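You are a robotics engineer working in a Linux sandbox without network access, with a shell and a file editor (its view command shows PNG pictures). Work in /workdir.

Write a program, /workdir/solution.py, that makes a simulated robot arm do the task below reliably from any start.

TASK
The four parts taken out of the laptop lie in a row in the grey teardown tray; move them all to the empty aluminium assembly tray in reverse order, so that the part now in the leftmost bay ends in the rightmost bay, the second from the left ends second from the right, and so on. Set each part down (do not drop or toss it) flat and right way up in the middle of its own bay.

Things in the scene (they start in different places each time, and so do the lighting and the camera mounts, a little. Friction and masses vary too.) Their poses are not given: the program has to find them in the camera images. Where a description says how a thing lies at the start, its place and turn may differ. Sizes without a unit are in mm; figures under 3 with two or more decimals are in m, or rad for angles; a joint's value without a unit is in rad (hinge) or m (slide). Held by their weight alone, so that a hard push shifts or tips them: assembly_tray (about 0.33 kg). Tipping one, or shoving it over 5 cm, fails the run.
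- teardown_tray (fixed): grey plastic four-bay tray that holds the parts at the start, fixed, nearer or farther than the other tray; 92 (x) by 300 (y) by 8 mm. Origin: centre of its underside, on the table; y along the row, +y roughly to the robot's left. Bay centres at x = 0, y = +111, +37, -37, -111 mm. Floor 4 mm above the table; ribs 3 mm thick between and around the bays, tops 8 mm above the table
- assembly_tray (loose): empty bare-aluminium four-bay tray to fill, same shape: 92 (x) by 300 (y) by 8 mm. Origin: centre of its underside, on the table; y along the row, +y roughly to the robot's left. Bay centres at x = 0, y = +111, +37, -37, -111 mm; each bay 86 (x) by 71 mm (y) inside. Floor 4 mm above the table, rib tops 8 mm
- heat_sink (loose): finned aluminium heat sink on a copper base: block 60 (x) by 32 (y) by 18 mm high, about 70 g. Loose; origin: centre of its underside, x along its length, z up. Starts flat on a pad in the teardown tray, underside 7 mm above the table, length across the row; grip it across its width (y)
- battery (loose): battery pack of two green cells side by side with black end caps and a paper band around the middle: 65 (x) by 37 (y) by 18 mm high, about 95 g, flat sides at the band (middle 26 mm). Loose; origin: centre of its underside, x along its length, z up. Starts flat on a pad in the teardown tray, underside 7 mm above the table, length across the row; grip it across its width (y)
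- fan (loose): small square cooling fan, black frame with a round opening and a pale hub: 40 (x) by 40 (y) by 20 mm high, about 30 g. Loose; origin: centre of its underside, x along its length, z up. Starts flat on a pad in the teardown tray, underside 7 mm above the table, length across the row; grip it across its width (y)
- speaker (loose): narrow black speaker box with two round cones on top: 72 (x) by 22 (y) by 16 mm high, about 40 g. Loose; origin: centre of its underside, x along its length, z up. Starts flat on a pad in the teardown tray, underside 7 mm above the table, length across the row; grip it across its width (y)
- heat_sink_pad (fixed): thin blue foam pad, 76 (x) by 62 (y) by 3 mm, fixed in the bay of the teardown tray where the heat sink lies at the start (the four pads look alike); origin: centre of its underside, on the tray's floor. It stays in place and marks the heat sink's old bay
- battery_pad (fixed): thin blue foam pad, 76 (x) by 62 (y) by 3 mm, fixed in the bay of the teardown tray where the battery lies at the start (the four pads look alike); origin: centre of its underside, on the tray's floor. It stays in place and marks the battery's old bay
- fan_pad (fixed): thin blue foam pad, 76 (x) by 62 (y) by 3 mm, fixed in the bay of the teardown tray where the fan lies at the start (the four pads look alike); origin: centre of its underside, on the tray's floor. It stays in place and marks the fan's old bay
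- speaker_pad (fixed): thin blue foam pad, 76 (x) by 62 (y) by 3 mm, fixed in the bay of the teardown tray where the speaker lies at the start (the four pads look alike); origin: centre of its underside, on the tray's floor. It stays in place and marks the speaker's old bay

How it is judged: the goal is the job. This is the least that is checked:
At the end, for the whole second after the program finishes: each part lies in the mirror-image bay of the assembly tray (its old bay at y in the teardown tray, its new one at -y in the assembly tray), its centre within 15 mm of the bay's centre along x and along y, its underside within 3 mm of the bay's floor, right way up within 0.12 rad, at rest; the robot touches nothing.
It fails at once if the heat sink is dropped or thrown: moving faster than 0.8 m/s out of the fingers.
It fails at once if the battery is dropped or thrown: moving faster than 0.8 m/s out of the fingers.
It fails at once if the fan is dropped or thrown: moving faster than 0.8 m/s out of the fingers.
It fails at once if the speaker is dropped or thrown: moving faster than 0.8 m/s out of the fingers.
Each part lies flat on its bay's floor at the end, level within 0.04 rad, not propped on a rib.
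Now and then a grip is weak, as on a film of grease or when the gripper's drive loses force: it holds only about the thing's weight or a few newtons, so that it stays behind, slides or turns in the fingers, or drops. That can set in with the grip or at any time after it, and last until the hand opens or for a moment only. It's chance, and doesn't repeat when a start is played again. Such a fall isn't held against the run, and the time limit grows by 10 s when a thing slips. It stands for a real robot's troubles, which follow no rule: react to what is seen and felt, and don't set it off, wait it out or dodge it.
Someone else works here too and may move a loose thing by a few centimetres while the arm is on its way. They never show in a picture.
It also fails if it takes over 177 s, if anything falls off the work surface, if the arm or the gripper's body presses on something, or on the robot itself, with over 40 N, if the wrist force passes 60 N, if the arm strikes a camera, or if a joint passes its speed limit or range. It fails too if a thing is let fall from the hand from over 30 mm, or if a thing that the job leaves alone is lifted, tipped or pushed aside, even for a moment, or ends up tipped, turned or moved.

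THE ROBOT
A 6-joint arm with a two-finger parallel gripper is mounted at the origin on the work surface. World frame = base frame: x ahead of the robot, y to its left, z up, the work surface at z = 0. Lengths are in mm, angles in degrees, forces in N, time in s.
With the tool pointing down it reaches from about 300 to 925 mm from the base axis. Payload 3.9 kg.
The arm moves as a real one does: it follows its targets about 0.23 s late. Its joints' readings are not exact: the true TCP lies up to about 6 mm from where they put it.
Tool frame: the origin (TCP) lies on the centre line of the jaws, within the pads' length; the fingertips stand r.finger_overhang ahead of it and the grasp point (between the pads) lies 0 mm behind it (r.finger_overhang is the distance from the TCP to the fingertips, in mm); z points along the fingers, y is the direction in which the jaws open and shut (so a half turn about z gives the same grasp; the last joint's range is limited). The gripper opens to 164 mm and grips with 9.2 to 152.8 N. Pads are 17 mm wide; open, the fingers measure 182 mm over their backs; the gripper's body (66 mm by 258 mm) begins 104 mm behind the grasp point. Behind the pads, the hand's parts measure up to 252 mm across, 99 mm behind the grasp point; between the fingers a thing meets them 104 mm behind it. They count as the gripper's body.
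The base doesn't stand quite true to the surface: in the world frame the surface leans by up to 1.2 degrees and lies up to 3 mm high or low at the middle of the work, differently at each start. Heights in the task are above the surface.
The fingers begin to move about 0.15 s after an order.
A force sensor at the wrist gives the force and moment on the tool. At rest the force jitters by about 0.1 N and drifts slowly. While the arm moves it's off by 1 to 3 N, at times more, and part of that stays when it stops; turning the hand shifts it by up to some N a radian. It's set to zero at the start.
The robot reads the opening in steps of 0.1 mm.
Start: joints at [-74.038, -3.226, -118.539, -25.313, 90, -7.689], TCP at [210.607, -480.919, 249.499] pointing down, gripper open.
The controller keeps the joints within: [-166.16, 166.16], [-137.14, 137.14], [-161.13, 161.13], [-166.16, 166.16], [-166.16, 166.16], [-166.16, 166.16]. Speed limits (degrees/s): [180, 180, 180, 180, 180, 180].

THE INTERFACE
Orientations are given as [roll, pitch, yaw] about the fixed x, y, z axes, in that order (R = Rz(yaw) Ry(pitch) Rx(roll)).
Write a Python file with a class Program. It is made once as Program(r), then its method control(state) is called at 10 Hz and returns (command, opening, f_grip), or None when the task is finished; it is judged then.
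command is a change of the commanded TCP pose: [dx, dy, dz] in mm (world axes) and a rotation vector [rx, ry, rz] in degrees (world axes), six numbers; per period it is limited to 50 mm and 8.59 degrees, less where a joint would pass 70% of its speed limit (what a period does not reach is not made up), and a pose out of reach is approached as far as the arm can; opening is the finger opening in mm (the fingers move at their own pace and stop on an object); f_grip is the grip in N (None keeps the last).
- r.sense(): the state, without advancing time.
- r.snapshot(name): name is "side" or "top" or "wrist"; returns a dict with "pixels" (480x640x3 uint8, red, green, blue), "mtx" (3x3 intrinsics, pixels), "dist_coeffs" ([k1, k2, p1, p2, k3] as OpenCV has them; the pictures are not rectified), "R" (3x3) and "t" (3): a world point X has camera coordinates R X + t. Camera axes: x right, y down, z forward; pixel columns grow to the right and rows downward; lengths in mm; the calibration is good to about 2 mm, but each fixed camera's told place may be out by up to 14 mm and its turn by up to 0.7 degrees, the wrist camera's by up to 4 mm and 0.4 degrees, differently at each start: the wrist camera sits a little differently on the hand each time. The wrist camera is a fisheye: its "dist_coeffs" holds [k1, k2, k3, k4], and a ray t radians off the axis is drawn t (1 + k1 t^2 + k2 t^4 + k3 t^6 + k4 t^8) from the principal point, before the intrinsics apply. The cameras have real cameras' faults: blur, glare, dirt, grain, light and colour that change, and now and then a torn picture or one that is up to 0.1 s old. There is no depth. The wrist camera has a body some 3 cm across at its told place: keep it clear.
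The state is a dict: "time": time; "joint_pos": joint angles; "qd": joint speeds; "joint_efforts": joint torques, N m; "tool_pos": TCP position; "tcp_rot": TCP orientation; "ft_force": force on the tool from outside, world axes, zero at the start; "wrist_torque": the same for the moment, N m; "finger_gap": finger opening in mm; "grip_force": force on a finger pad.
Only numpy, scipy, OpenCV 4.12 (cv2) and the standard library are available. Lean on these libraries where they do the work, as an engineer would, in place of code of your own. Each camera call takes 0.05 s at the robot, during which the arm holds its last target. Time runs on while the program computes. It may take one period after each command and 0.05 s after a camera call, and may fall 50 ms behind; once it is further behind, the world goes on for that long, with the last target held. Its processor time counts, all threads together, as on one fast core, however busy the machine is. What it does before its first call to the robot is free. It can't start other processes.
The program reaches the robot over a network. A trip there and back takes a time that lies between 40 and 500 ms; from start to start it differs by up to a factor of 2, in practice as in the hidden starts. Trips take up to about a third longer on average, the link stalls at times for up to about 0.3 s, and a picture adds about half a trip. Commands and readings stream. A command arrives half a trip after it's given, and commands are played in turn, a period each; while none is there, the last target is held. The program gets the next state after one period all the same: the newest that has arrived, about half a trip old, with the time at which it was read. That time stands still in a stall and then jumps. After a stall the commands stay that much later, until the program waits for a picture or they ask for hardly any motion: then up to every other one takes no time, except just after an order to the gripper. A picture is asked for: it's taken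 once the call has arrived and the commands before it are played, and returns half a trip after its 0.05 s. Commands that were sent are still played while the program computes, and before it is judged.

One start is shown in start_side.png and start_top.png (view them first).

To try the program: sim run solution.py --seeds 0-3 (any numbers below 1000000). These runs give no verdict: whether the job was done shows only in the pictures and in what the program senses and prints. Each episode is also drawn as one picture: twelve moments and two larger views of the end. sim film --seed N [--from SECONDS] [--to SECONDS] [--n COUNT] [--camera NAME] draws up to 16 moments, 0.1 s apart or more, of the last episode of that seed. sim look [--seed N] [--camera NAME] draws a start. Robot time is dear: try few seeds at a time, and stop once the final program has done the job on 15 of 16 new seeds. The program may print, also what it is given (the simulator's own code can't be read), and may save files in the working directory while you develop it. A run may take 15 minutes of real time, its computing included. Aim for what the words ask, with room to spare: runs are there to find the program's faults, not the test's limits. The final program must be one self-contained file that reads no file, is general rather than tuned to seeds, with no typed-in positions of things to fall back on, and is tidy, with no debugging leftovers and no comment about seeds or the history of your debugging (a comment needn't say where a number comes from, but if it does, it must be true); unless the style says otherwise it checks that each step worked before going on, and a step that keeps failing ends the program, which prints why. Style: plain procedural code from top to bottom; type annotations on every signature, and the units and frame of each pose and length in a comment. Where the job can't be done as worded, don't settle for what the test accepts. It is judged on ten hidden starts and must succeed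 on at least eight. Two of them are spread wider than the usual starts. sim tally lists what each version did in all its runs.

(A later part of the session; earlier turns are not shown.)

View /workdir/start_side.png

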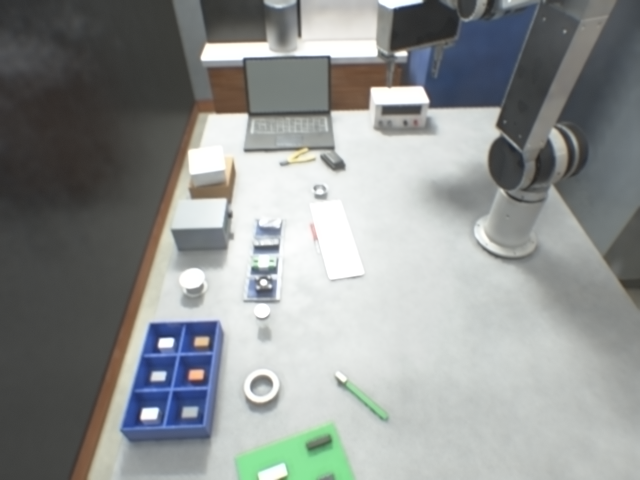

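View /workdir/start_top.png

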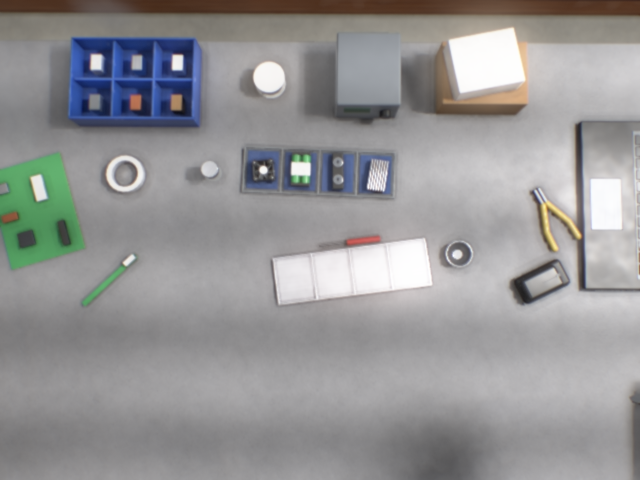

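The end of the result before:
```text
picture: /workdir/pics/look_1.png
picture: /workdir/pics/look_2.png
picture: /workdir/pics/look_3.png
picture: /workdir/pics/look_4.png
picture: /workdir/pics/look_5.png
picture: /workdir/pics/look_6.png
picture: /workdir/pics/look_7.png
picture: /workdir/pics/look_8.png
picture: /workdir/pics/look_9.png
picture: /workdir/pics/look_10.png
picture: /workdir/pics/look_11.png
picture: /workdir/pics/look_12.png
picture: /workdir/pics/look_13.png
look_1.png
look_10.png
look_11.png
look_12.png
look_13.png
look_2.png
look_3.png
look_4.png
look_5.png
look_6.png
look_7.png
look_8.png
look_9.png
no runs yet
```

```bash
cd /workdir; python3 -c "
import cv2,numpy as np
I=[cv2.imread(f'pics/look_{i}.png') for i in range(1,13)]
print(I[0].shape)
cv2.imwrite('m.png',np.vstack([np.hstack(I[i:i+3]) for i in range(0,12,3)]))"
```

View /workdir/m.png

View /workdir/pics/look_13.png

```text
(480, 640, 3)
```

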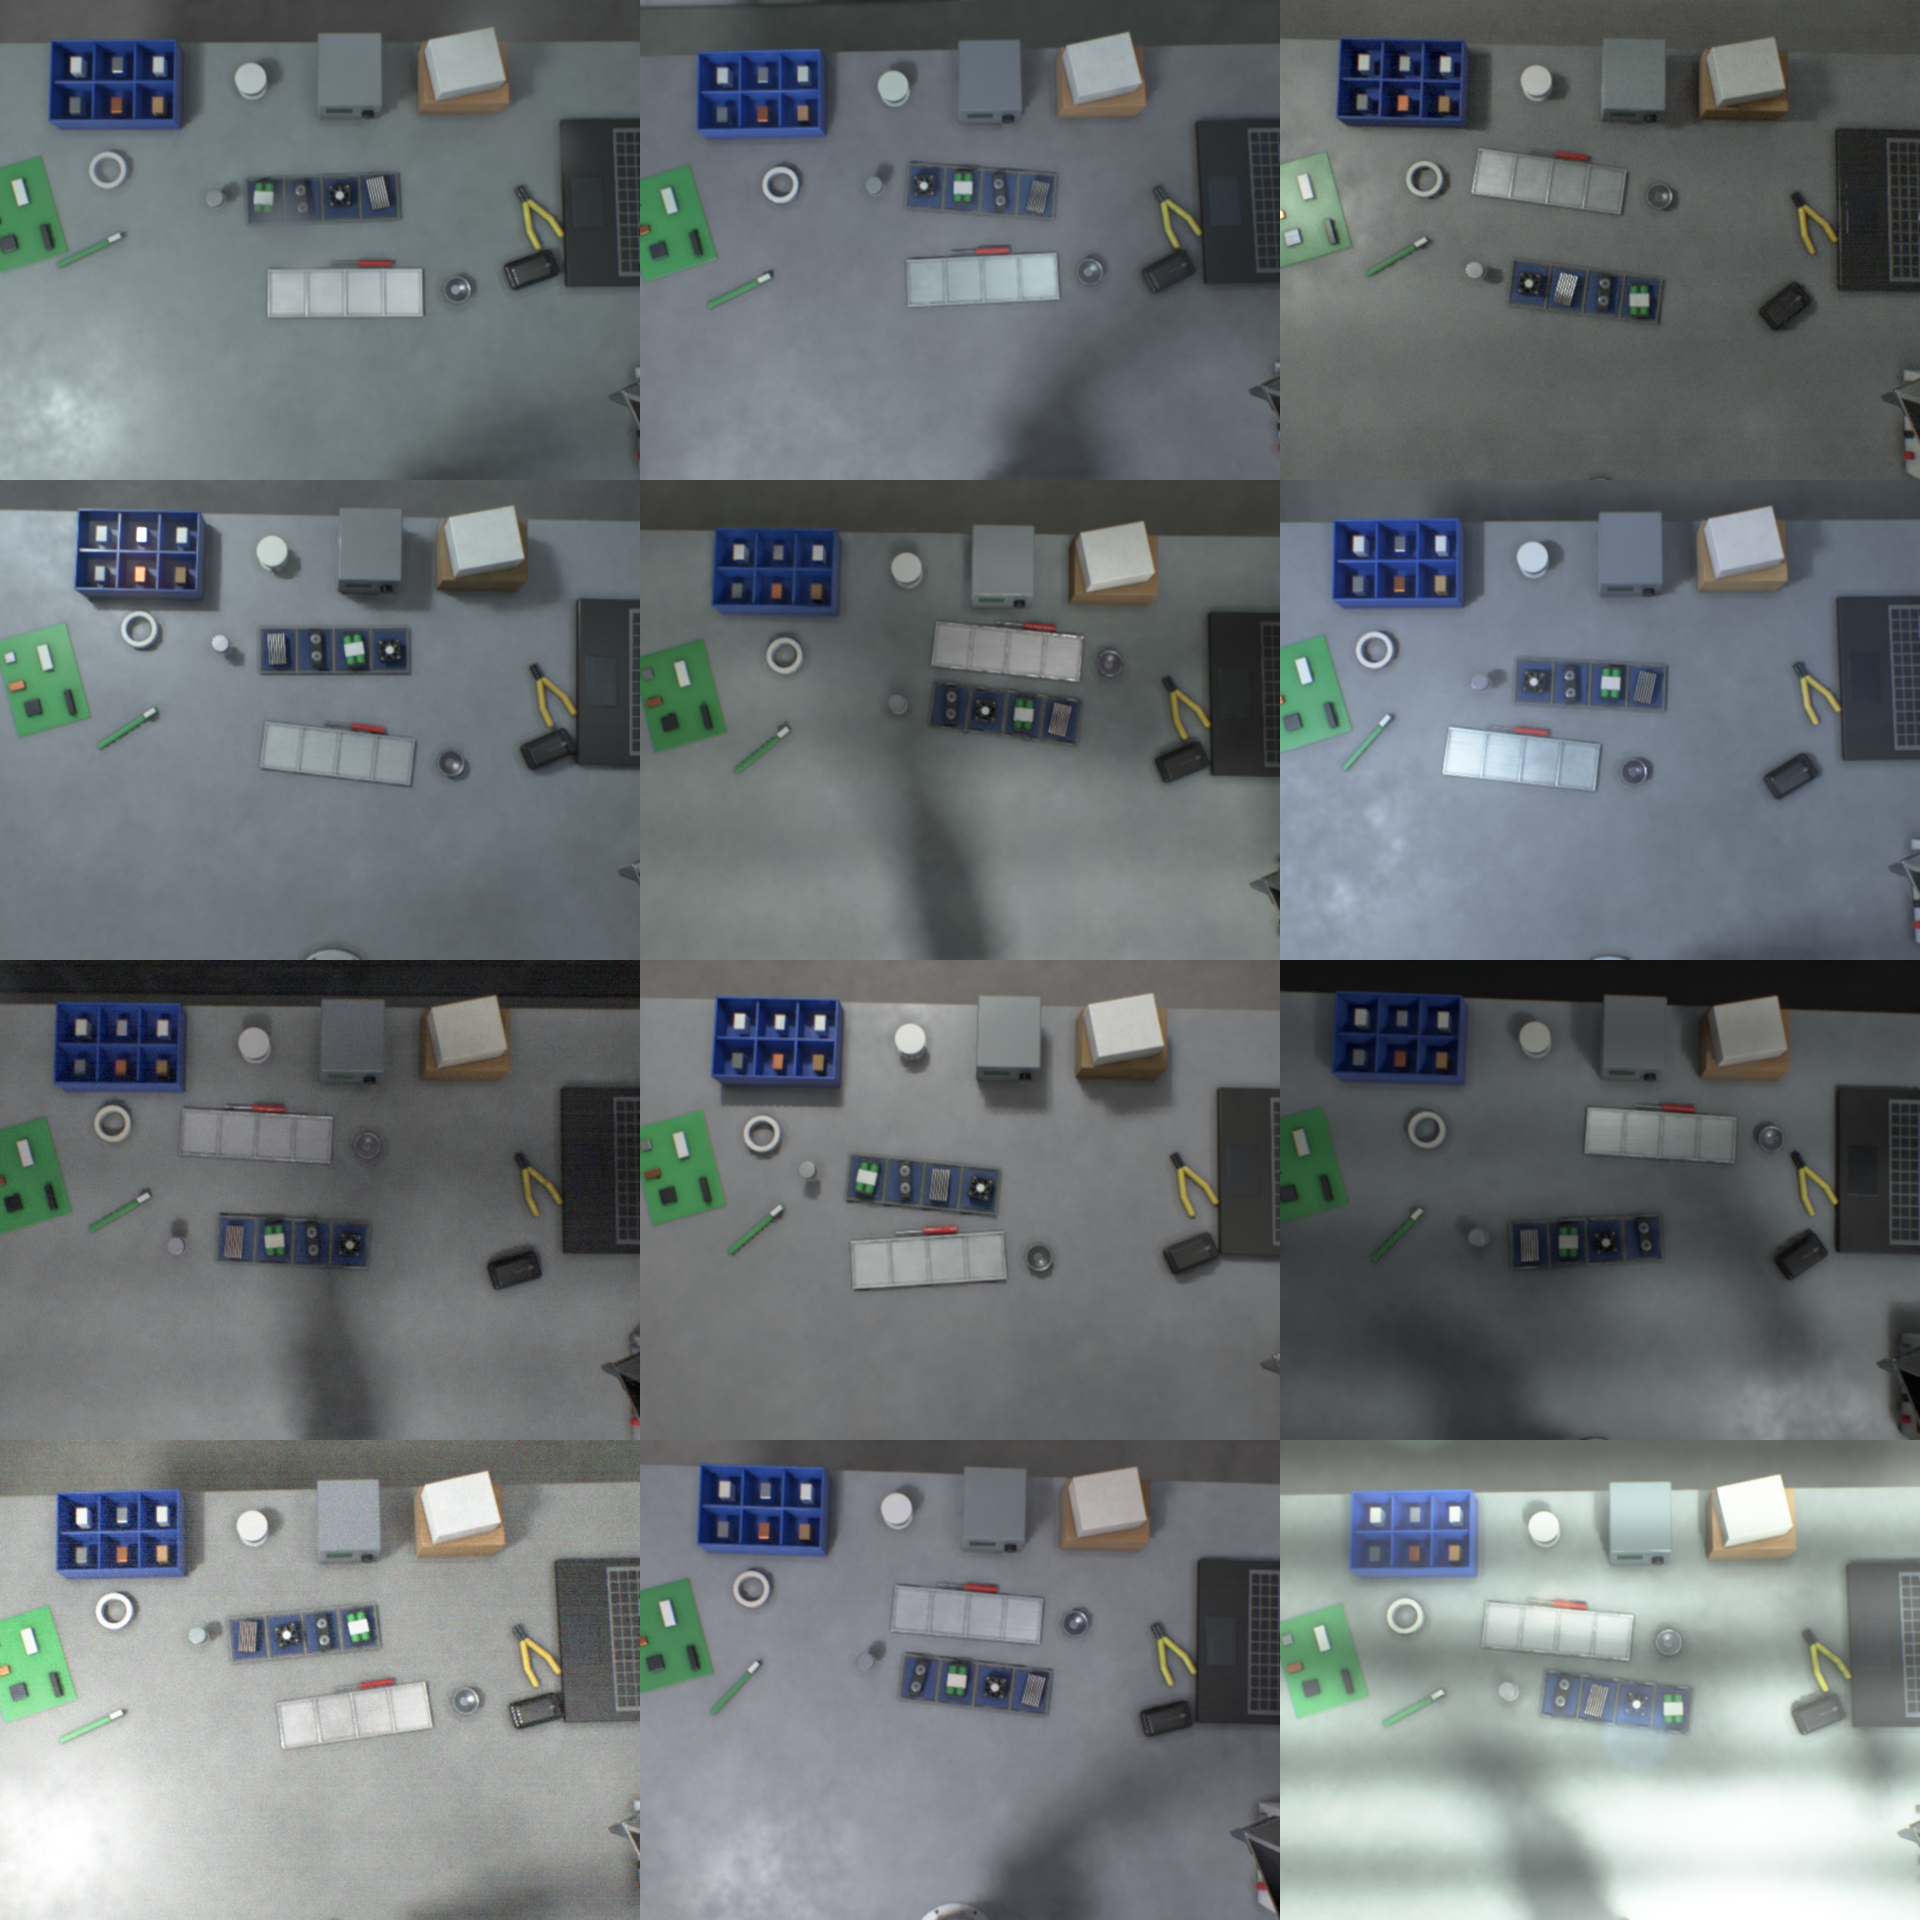

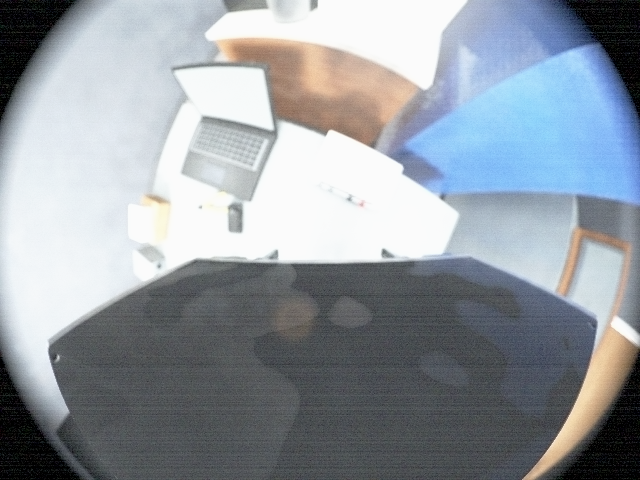

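```bash
cd /workdir; mkdir -p data; cat > probe.py <<'E'
import numpy as np, pickle, time
from scipy.spatial.transform import Rotation as Ro
class Program:
    def __init__(s,r):
        s.r=r; s.log=[]; s.shots=[]; s.g=None; s.op=164
        print([a for a in dir(r) if not a.startswith('_')], r.finger_overhang)
    def shot(s,tag,names=('top','side','wrist')):
        for n in names:
            d=s.r.snapshot(n); d=dict(d); d['name']=n; d['tag']=tag; d['st']=s.r.sense(); s.shots.append(d)
            print(tag,n,d['st']['time'])
    def move(s,p,yaw,v=30):
        Rg=Ro.from_euler('xyz',[180,0,yaw],degrees=True)
        dp=np.array(p)-s.p; dr=(Rg*s.R.inv()).as_rotvec(degrees=True)
        n=int(max(np.linalg.norm(dp)/v,np.linalg.norm(dr)/5,3))+1
        u=(1-np.cos(np.linspace(0,np.pi,n+1)))/2
        for k in np.diff(u): yield np.r_[dp*k,dr*k]
        s.p=np.array(p,float); s.R=Rg
        for i in range(10): yield np.zeros(6)
    def run(s):
        st=s.st; print(st)
        s.p=np.array(st['tool_pos']); s.R=Ro.from_euler('xyz',st['tcp_rot'],degrees=True)
        s.shot('start')
        for d in s.shots: print({k:v for k,v in d.items() if k not in('pixels','st')}, -np.array(d['R']).T@d['t'])
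        y0=st['tcp_rot'][2]; yaw=0 if abs(((y0+74)+180)%360-180)<90 else 180
        print('yaw',yaw)
        yield from s.move([450,-200,250],y0+(((yaw-y0)+180)%360-180)/2)
        s.op=60
        for p in ([560,0,200],[560,0,120],[560,0,60],[500,0,60],[680,0,80]):
            yield from s.move(p,yaw)
            s.shot(str(p)); print(s.st)
        s.op=0
        for i in range(15): yield np.zeros(6)
        s.shot('closed')
        pickle.dump((s.shots,s.log),open('data/probe.pkl','wb'))
    def control(s,st):
        s.st=st
        if s.g is None: s.g=s.run()
        c=next(s.g,None)
        if c is None: return None
        s.log.append((st,c,s.op))
        return c,s.op,30
E
sim run probe.py --seeds 0
```

```text
seed 0: ran (22.55 s)
  peaks (forces smoothed over 0.04 s; joint_speed as a share of its limit): {'wrist_N': 2.63, 'joint_speed': 0.33}
  printed:
    ['PlanningError', 'finger_overhang', 'sense', 'snapshot'] 11.0
    {'time': 0.0, 'joint_pos': array([ -74.03893026,   -3.20841395, -118.57343275,  -25.28851007,
             90.00039287,   -7.69283866]), 'qd': array([ 0.02605826, -0.01028773, -0.05369221, -0.0123085 , -0.04501952,
           -0.00763682]), 'joint_efforts': array([-1.50916094e-01, -2.63250574e+01,  2.96198169e+01, -7.81954782e+00,
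           -2.49753511e-02,  2.96691409e-03]), 'tool_pos': array([ 210.48695666, -480.5382574 ,  248.92105316]), 'tcp_rot': array([-1.79989369e+02,  7.57675572e-02, -6.63460848e+01]), 'ft_force': array([0., 0., 0.]), 'wrist_torque': array([-5.83304669e-05, -8.20728304e-04,  4.96467086e-04]), 'grip_force': 0.0, 'finger_gap': 164.04}
    start top 0.3083
    start side 0.8
    start wrist 1.2417
    {'mtx': array([[611.73333333,   0.        , 316.20666667],
           [  0.        , 611.45333333, 243.40666667],
           [  0.        ,   0.        ,   1.        ]]), 'dist_coeffs': array([0., 0., 0., 0., 0.]), 'R': array([[-0.01304222, -0.99986843, -0.00964458],
           [-0.99737234,  0.01369586, -0.07113954],
           [ 0.07126227,  0.00869142, -0.99741975]]), 't': array([  22.69544305,  547.87015473, 1167.02142538]), 'name': 'top', 'tag': 'start'} [ 463.56194459    5.045826   1203.20433014]
    {'mtx': array([[425.72,   0.  , 319.5 ],
           [  0.  , 425.72, 239.5 ],
           [  0.  ,   0.  ,   1.  ]]), 'dist_coeffs': array([-0.05,  0.06,  0.  ,  0.  ,  0.  ]), 'R': array([[-0.99966182,  0.01406488,  0.02187291],
           [-0.00519377,  0.71618064, -0.69789564],
           [-0.02548077, -0.69777323, -0.71586539]]), 't': array([ 540.43535131,   13.34935787, 1191.2217608 ]), 'name': 'side', 'tag': 'start'} [570.67517352 814.04094318 850.2499908 ]
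    {'mtx': array([[152.5 ,   0.  , 320.5 ],
           [  0.  , 152.2 , 237.15],
           [  0.  ,   0.  ,   1.  ]]), 'dist_coeffs': array([ 0.1013, -0.0175,  0.    ,  0.    ]), 'R': array([[-9.16498019e-01, -4.00039226e-01,  6.57863527e-06],
           [-3.92031001e-01,  8.98154286e-01,  1.99074291e-01],
           [-7.96434338e-02,  1.82448614e-01, -9.79984401e-01]]), 't': array([ 14.96291891, 488.27394212, 580.66586486]), 'name': 'wrist', 'tag': 'start'} [ 251.37823103 -538.50126156  471.84060272]
    yaw 0
    [560, 0, 200] top 5.85
    [560, 0, 200] side 6.2917
    [560, 0, 200] wrist 6.7667
    {'time': 5.3583, 'joint_pos': array([  -7.27449758,    5.2355039 , -119.00538838,  -34.32418044,
             89.98235644,   -7.22850804]), 'qd': array([ 0.1691656 ,  0.06769639,  0.0230564 , -0.03630418,  0.14122923,
           -0.07494853]), 'joint_efforts': array([  2.37254979, -28.21775576,  31.27719852,  -8.71060293,
             0.26047466,  -0.26416333]), 'tool_pos': array([560.04212269,  -0.78118208, 200.68824826]), 'tcp_rot': array([ 1.79972017e+02, -8.04061668e-02, -4.59827251e-02]), 'ft_force': array([-1.33466605, -0.36587155,  0.07982881]), 'wrist_torque': array([0.02231481, 0.04108858, 0.00663666]), 'grip_force': 0.0, 'finger_gap': 60.00000000000001}
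    [560, 0, 120] top 8.6333
    [560, 0, 120] side 9.0667
    [560, 0, 120] wrist 9.5417
    {'time': 8.1667, 'joint_pos': array([  -7.242263  ,   13.78313756, -125.51107946,  -49.38678041,
             89.99817148,   -7.24059627]), 'qd': array([ 0.03307706,  0.16232662, -0.14538145, -0.14105228, -0.05912829,
            0.02928436]), 'joint_efforts': array([  2.34863001, -31.82860955,  20.43609847,  -8.70500121,
             0.28277431,  -0.27904097]), 'tool_pos': array([ 5.60224142e+02, -4.07304243e-01,  1.20828554e+02]), 'tcp_rot': array([ 1.79986520e+02, -9.15947941e-02, -1.65742877e-03]), 'ft_force': array([-1.02439721, -0.15784244,  0.05942831]), 'wrist_torque': array([0.02357878, 0.03036478, 0.0166486 ]), 'grip_force': 0.0, 'finger_gap': 60.00000000000001}
    [560, 0, 60] top 11.4
    [560, 0, 60] side 11.8583
    [560, 0, 60] wrist 12.3333
    {'time': 10.9417, 'joint_pos': array([  -7.2412538 ,   22.14898644, -128.70169405,  -60.94494522,
             90.00048493,   -7.23838503]), 'qd': array([-0.00969063,  0.13028217, -0.04223976, -0.16810616,  0.05194243,
           -0.01818422]), 'joint_efforts': array([  2.21699157, -35.19493258,  16.45756169,  -8.6990393 ,
             0.3091911 ,  -0.28156131]), 'tool_pos': array([ 5.60227229e+02, -3.85849712e-01,  6.08079005e+01]), 'tcp_rot': array([ 1.79988604e+02, -9.35745953e-02, -2.85906014e-03]), 'ft_force': array([-1.11119589, -0.28620417,  0.14130346]), 'wrist_torque': array([0.03395739, 0.04630541, 0.0066415 ]), 'grip_force': 0.0, 'finger_gap': 60.00000000000001}
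    [500, 0, 60] top 14.2083
    [500, 0, 60] side 14.6167
    [500, 0, 60] wrist 15.0667
    {'time': 13.7, 'joint_pos': array([  -8.11457886,   17.07644283, -138.31496042,  -65.46983266,
             90.0086344 ,   -8.11262118]), 'qd': array([-0.02087554, -0.14332301, -0.20257565, -0.02211157,  0.05705328,
           -0.01713747]), 'joint_efforts': array([ -3.16402121, -38.42453012,  14.7628775 ,  -8.70873641,
             0.08454767,  -0.26068218]), 'tool_pos': array([ 5.00293427e+02, -3.47113461e-01,  6.05744306e+01]), 'tcp_rot': array([ 1.79997480e+02, -7.88630139e-02, -1.95004016e-03]), 'ft_force': array([-1.3862148 , -0.2870194 , -0.05385599]), 'wrist_torque': array([0.02352705, 0.04471511, 0.01617419]), 'grip_force': 0.0, 'finger_gap': 60.00000000000001}
    [680, 0, 80] top 17.2833
    [680, 0, 80] side 17.725
    [680, 0, 80] wrist 18.2083
    {'time': 16.8, 'joint_pos': array([  -5.96294471,   30.47163509, -107.34978804,  -47.89777303,
             89.99930914,   -5.96185406]), 'qd': array([ 0.03053468,  0.16978694,  0.23297053,  0.14748966, -0.02432744,
            0.02134318]), 'joint_efforts': array([  2.18713638, -46.4785993 ,  27.35840963,  -6.87607567,
            -0.37911724,   0.27809015]), 'tool_pos': array([ 6.79934934e+02, -4.10981090e-01,  8.05730941e+01]), 'tcp_rot': array([ 1.79991383e+02, -7.58651876e-02, -1.08540908e-03]), 'ft_force': array([-1.05666173, -0.08377498, -0.21554176]), 'wrist_torque': array([0.01849215, 0.03100232, 0.01826411]), 'grip_force': 0.0, 'finger_gap': 60.00000000000001}
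    closed top 20.175
    closed side 20.6333
    closed wrist 21.0833
seed 0 drawn, picture: /workdir/pics/film_1_0.png
1 run
```

```bash
cd /workdir; python3 -c "
import cv2,numpy as np,pickle
S,L=pickle.load(open('data/probe.pkl','rb'))
I=[d['pixels'][...,::-1] for d in S]
cv2.imwrite('m.png',np.vstack([np.hstack(I[i:i+3]) for i in range(3,12,3)]))
cv2.imwrite('m2.png',np.vstack([np.hstack(I[i:i+3]) for i in range(12,21,3)]))
for d in S:
  if d['name']=='wrist': print(-d['R'].T@d['t']-d['st']['tool_pos'],d['R'][2])
np.set_printoptions(precision=2,suppress=True)
for st,c,o in L[30:75]+L[-16:]: print(st['time'],st['tool_pos'],c[:3],st['ft_force'],o,st['finger_gap'],st['grip_force'])
"
```

View /workdir/m.png

View /workdir/m2.png

```text
[ 40.87903928 -57.97700399 222.92557153] [-0.07964343  0.18244861 -0.9799844 ]
[ 68.92297314  14.28470473 223.14620965] [-1.96436685e-01 -1.23263917e-04 -9.80516503e-01]
[ 68.91214713  14.256037   223.12562732] [-1.96431037e-01 -1.24461142e-04 -9.80517635e-01]
[ 68.90117798  14.21111699 223.10642035] [-1.96417767e-01 -2.32540845e-05 -9.80520301e-01]
[ 68.92352793  14.21154562 223.14150018] [-1.96413835e-01  1.53953891e-05 -9.80521089e-01]
[ 68.93156454  14.27264185 223.1361401 ] [-1.96432975e-01 -1.17019585e-04 -9.80517247e-01]
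[ 68.92111267  14.28175853 223.14268416] [-1.96433155e-01 -1.16729337e-04 -9.80517211e-01]
4.25 [ 467.76 -172.01  244.4 ] [ 4.19  7.61 -1.9 ] [-1.88 -3.18  1.21] 60 135.72 0.0
4.3333 [ 480.46 -150.17  238.75] [0. 0. 0.] [-2.02 -1.7   0.89] 60 123.24000000000001 0.0
4.4667 [ 504.51 -106.5   226.8 ] [0. 0. 0.] [-1.03  1.35 -1.53] 60 103.44 0.0
4.5667 [523.35 -72.47 218.31] [0. 0. 0.] [ 0.66  1.33 -1.24] 60 88.56 0.0
4.6667 [539.08 -42.61 210.75] [0. 0. 0.] [ 0.36  0.51 -1.35] 60 73.67999999999999 0.0
4.7667 [549.68 -21.18 205.26] [0. 0. 0.] [-0.95  0.6  -0.38] 60 62.16 0.0
4.8667 [555.37  -9.45 202.39] [0. 0. 0.] [-0.24  0.64 -0.45] 60 60.24 0.0
4.95 [557.73  -4.85 201.42] [0. 0. 0.] [-0.61  0.66 -0.49] 60 60.00000000000001 0.0
5.0667 [559.23  -2.22 200.95] [0. 0. 0.] [-0.92 -0.36 -0.54] 60 60.00000000000001 0.0
5.1583 [559.71  -1.41 200.8 ] [0. 0. 0.] [-1.62 -0.55 -0.45] 60 60.00000000000001 0.0
5.2667 [559.94  -0.99 200.71] [0. 0. 0.] [-1.21 -0.69  0.09] 60 60.00000000000001 0.0
5.3583 [560.04  -0.78 200.69] [  0.     0.   -11.72] [-1.33 -0.37  0.08] 60 60.00000000000001 0.0
6.8667 [560.13  -0.41 200.57] [  0.     0.   -28.28] [-1.3  -0.46 -0.07] 60 60.00000000000001 0.0
6.9667 [560.13  -0.38 200.59] [  0.     0.   -28.28] [-1.36 -0.51 -0.07] 60 60.00000000000001 0.0
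7.0417 [560.14  -0.36 200.59] [  0.     0.   -11.72] [-1.28 -0.38 -0.01] 60 60.00000000000001 0.0
7.1667 [561.06  -0.48 200.17] [0. 0. 0.] [-0.8   0.12  2.39] 60 60.00000000000001 0.0
7.2667 [561.8   -0.59 193.53] [0. 0. 0.] [-1.47  0.38  2.29] 60 60.00000000000001 0.0
7.3417 [562.06  -0.64 181.66] [0. 0. 0.] [ 0.03 -0.81  1.99] 60 60.00000000000001 0.0
7.4583 [562.04  -0.63 156.26] [0. 0. 0.] [-1.21  0.89 -0.92] 60 60.00000000000001 0.0
7.5583 [561.26  -0.52 137.94] [0. 0. 0.] [-0.84  0.33 -2.38] 60 60.00000000000001 0.0
7.6417 [560.86  -0.48 129.25] [0. 0. 0.] [-1.28 -0.39 -1.78] 60 60.00000000000001 0.0
7.7667 [560.68  -0.43 123.73] [0. 0. 0.] [-1.14  0.07 -0.55] 60 60.00000000000001 0.0
7.8417 [560.64  -0.43 122.47] [0. 0. 0.] [-0.9  -0.09 -0.12] 60 60.00000000000001 0.0
7.9583 [560.48  -0.41 121.49] [0. 0. 0.] [-1.03 -0.17 -0.11] 60 60.00000000000001 0.0
8.0583 [560.4   -0.4  121.14] [0. 0. 0.] [-0.91 -0.12 -0.1 ] 60 60.00000000000001 0.0
8.1667 [560.22  -0.41 120.83] [ 0.    0.   -8.79] [-1.02 -0.16  0.06] 60 60.00000000000001 0.0
9.6083 [560.13  -0.4  120.59] [  0.     0.   -21.21] [-0.95 -0.28  0.15] 60 60.00000000000001 0.0
9.7417 [560.12  -0.38 120.58] [  0.     0.   -21.21] [-1.15 -0.24  0.16] 60 60.00000000000001 0.0
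9.8167 [560.09  -0.39 120.56] [ 0.    0.   -8.79] [-1.   -0.26  0.12] 60 60.00000000000001 0.0
9.9333 [560.31  -0.42 119.93] [0. 0. 0.] [-1.31 -0.17  1.02] 60 60.00000000000001 0.0
10.025 [560.66  -0.42 115.56] [0. 0. 0.] [-1.48  0.66  0.95] 60 60.00000000000001 0.0
10.125 [560.55  -0.46 104.52] [0. 0. 0.] [-0.94  0.43 -0.37] 60 60.00000000000001 0.0
10.2417 [560.72  -0.48  88.68] [0. 0. 0.] [-2.26  0.76  0.43] 60 60.00000000000001 0.0
10.3333 [560.32  -0.41  76.02] [0. 0. 0.] [-0.67 -0.53 -1.71] 60 60.00000000000001 0.0
10.425 [559.87  -0.34  67.62] [0. 0. 0.] [-1.02 -0.08 -1.16] 60 60.00000000000001 0.0
10.5417 [560.03  -0.37  63.15] [0. 0. 0.] [-0.87 -0.39 -0.3 ] 60 60.00000000000001 0.0
10.6333 [560.22  -0.4   61.91] [0. 0. 0.] [-0.86 -0.59 -0.  ] 60 60.00000000000001 0.0
10.7167 [560.25  -0.41  61.32] [0. 0. 0.] [-1.05 -0.38  0.38] 60 60.00000000000001 0.0
10.8333 [560.25  -0.39  60.99] [0. 0. 0.] [-1.2  -0.34  0.18] 60 60.00000000000001 0.0
10.9417 [560.23  -0.39  60.81] [-8.79  0.    0.  ] [-1.11 -0.29  0.14] 60 60.00000000000001 0.0
12.425 [560.11  -0.37  60.59] [-21.21   0.     0.  ] [-1.15 -0.11 -0.08] 60 60.00000000000001 0.0
12.5333 [560.1   -0.33  60.58] [-21.21   0.     0.  ] [-1.18 -0.12  0.07] 60 60.00000000000001 0.0
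12.6167 [560.12  -0.35  60.56] [-8.79  0.    0.  ] [-1.13 -0.19  0.08] 60 60.00000000000001 0.0
12.7083 [559.82  -0.31  60.41] [0. 0. 0.] [-0.11 -0.56  0.48] 60 60.00000000000001 0.0
12.8333 [554.19   0.2   59.9 ] [0. 0. 0.] [ 0.24 -0.06  0.37] 60 60.00000000000001 0.0
16.7 [679.74  -0.5   80.56] [0. 0. 0.] [-1.24 -0.03 -0.21] 60 60.00000000000001 0.0
16.8 [679.93  -0.41  80.57] [0. 0. 0.] [-1.06 -0.08 -0.22] 0 60.00000000000001 0.0
18.3 [680.11  -0.36  80.56] [0. 0. 0.] [-1.   -0.26 -0.23] 0 60.00000000000001 0.0
18.4083 [680.1   -0.36  80.54] [0. 0. 0.] [-1.1  -0.24 -0.25] 0 60.00000000000001 0.0
18.5083 [680.13  -0.34  80.6 ] [0. 0. 0.] [-1.16 -0.18 -0.2 ] 0 60.00000000000001 0.0
18.6 [680.12  -0.34  80.55] [0. 0. 0.] [-1.22 -0.24 -0.15] 0 60.00000000000001 0.0
18.7083 [680.14  -0.37  80.59] [0. 0. 0.] [-1.09 -0.21 -0.22] 0 51.84 0.0
18.8 [680.12  -0.4   80.6 ] [0. 0. 0.] [-1.15 -0.24 -0.4 ] 0 39.0 0.0
18.9083 [680.12  -0.36  80.57] [0. 0. 0.] [-1.09 -0.26 -0.25] 0 23.040000000000003 0.0
19.0083 [680.12  -0.36  80.57] [0. 0. 0.] [-1.18 -0.25 -0.32] 0 8.16 0.0
19.1083 [680.12  -0.39  80.56] [0. 0. 0.] [-1.09 -0.3  -0.2 ] 0 0.9600000000000001 0.0
19.2083 [680.13  -0.36  80.56] [0. 0. 0.] [-1.13 -0.23 -0.32] 0 0.48000000000000004 0.0
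19.3083 [680.11  -0.36  80.57] [0. 0. 0.] [-1.13 -0.23 -0.26] 0 0.48000000000000004 0.0
19.375 [680.12  -0.34  80.56] [0. 0. 0.] [-1.19 -0.19 -0.31] 0 0.48000000000000004 0.0
19.5 [680.14  -0.39  80.59] [0. 0. 0.] [-1.16 -0.24 -0.26] 0 0.48000000000000004 0.0
19.5917 [680.12  -0.38  80.57] [0. 0. 0.] [-1.14 -0.21 -0.29] 0 0.48000000000000004 0.0
```

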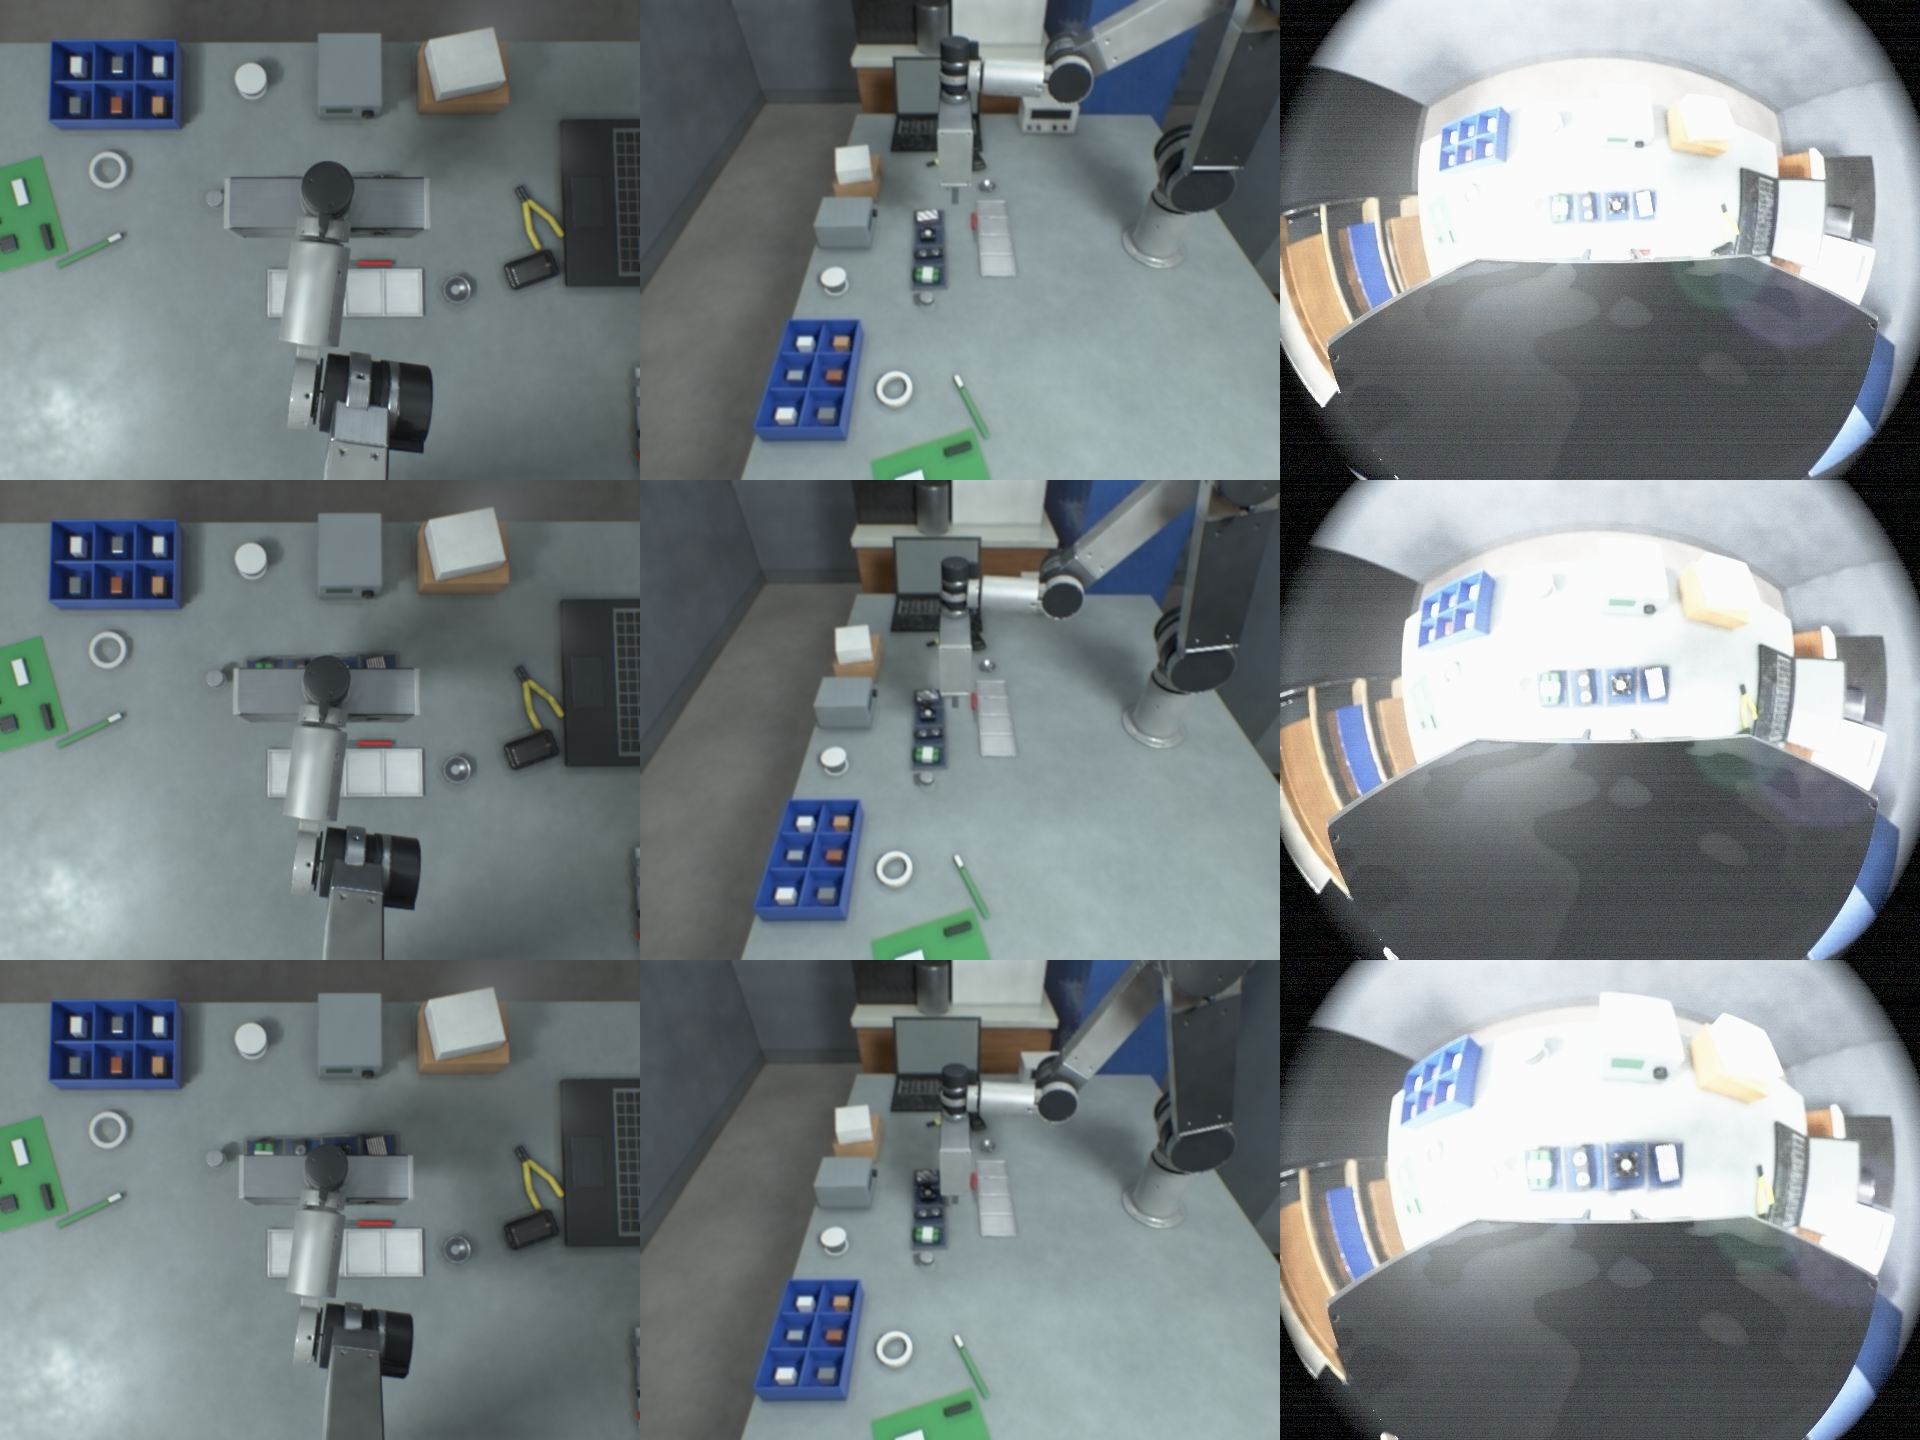

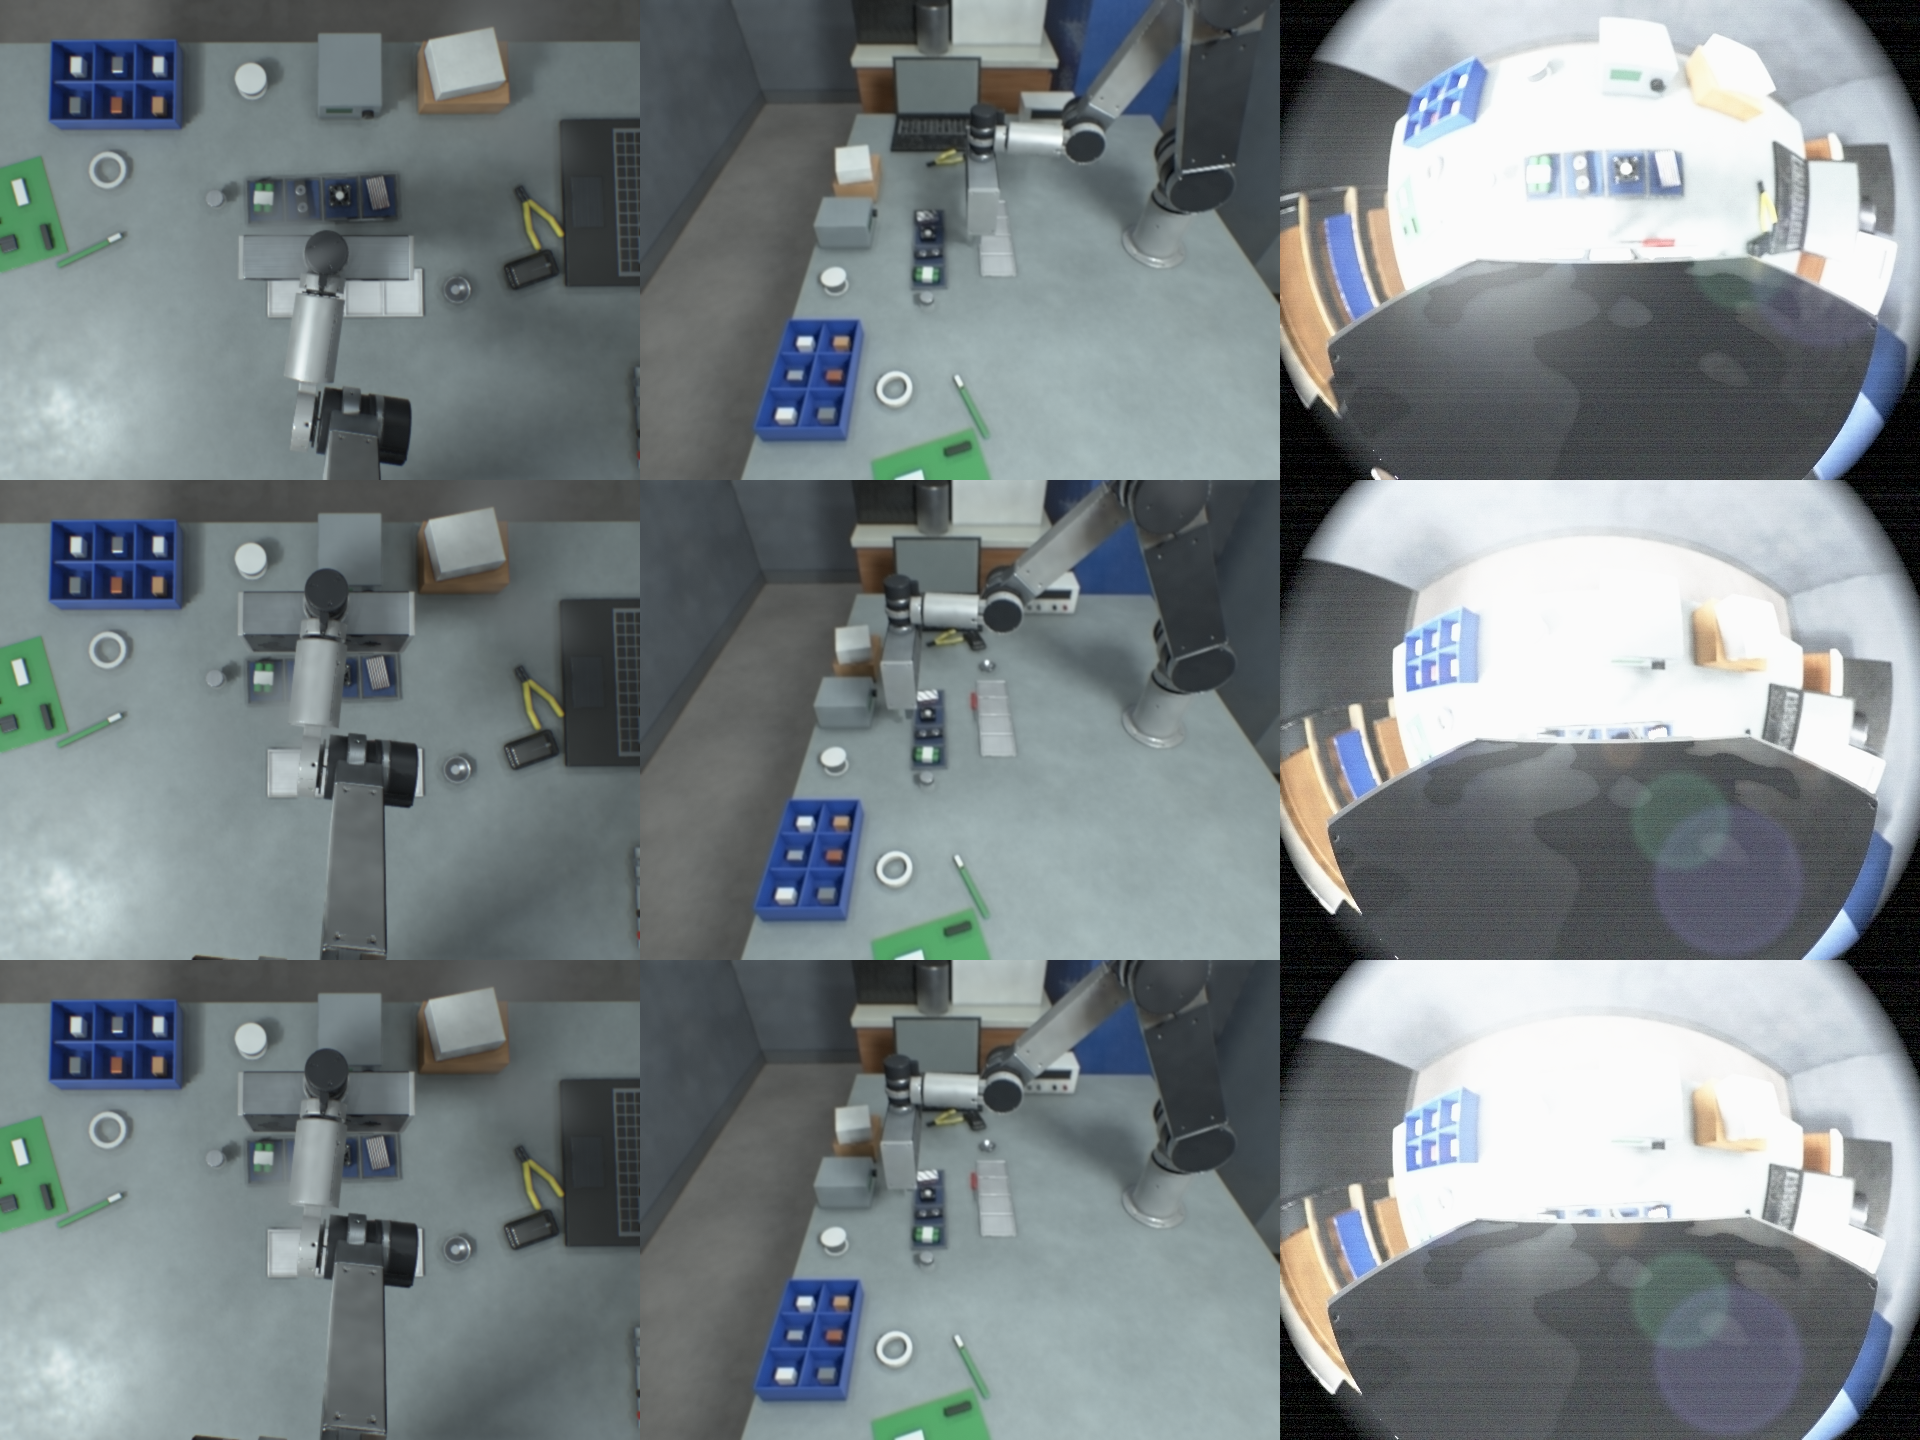

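```bash
cd /workdir; cat > u.py <<'E'
import cv2,numpy as np,pickle
np.set_printoptions(precision=2,suppress=True,linewidth=170)
S,L=pickle.load(open('data/probe.pkl','rb'))
def proj(d,P):
    c=P@d['R'].T+d['t'];k=d['dist_coeffs'];r=np.hypot(c[...,0],c[...,1])+1e-9
    if len(k)==4:
        t=np.arctan2(r,c[...,2]);s=t*(1+k[0]*t**2+k[1]*t**4)/r
    else:
        q=(r/c[...,2])**2;s=(1+k[0]*q+k[1]*q*q)/c[...,2]
    K=d['mtx'];return np.stack([K[0,0]*c[...,0]*s+K[0,2],K[1,1]*c[...,1]*s+K[1,2]],-1).astype('f4')
def ortho(d,x,y,z,hx,hy,s=0.5):
    X,Y=np.meshgrid(x-np.arange(-hx,hx,s),y-np.arange(-hy,hy,s),indexing='ij')
    return cv2.remap(d['pixels'],proj(d,np.stack([X,Y,X*0+z],-1)),None,cv2.INTER_CUBIC)[...,::-1]
def look(i):
    d=dict(S[0]);d['pixels']=cv2.imread(f'pics/look_{i}.png')[...,::-1].copy();return d
E
python3 -c "
from u import *
A=[ortho(S[0],640,10,25,70,180),ortho(look(3),460,80,25,70,180),ortho(look(4),695,-15,25,70,180),ortho(look(8),580,80,25,70,180),ortho(look(10),645,40,25,70,180),ortho(look(12),515,-15,25,70,180),ortho(S[11],630,0,25,70,180),ortho(S[14],630,0,25,70,180),ortho(S[0],450,-35,8,70,180),ortho(S[1],450,-35,8,70,180),ortho(S[1],640,10,8,70,180),ortho(S[11],560,0,49,35,90,.25)]
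cv2.imwrite('m.png',np.vstack([np.hstack(A[i:i+2]) for i in range(0,12,2)]))
"
```

View /workdir/m.png

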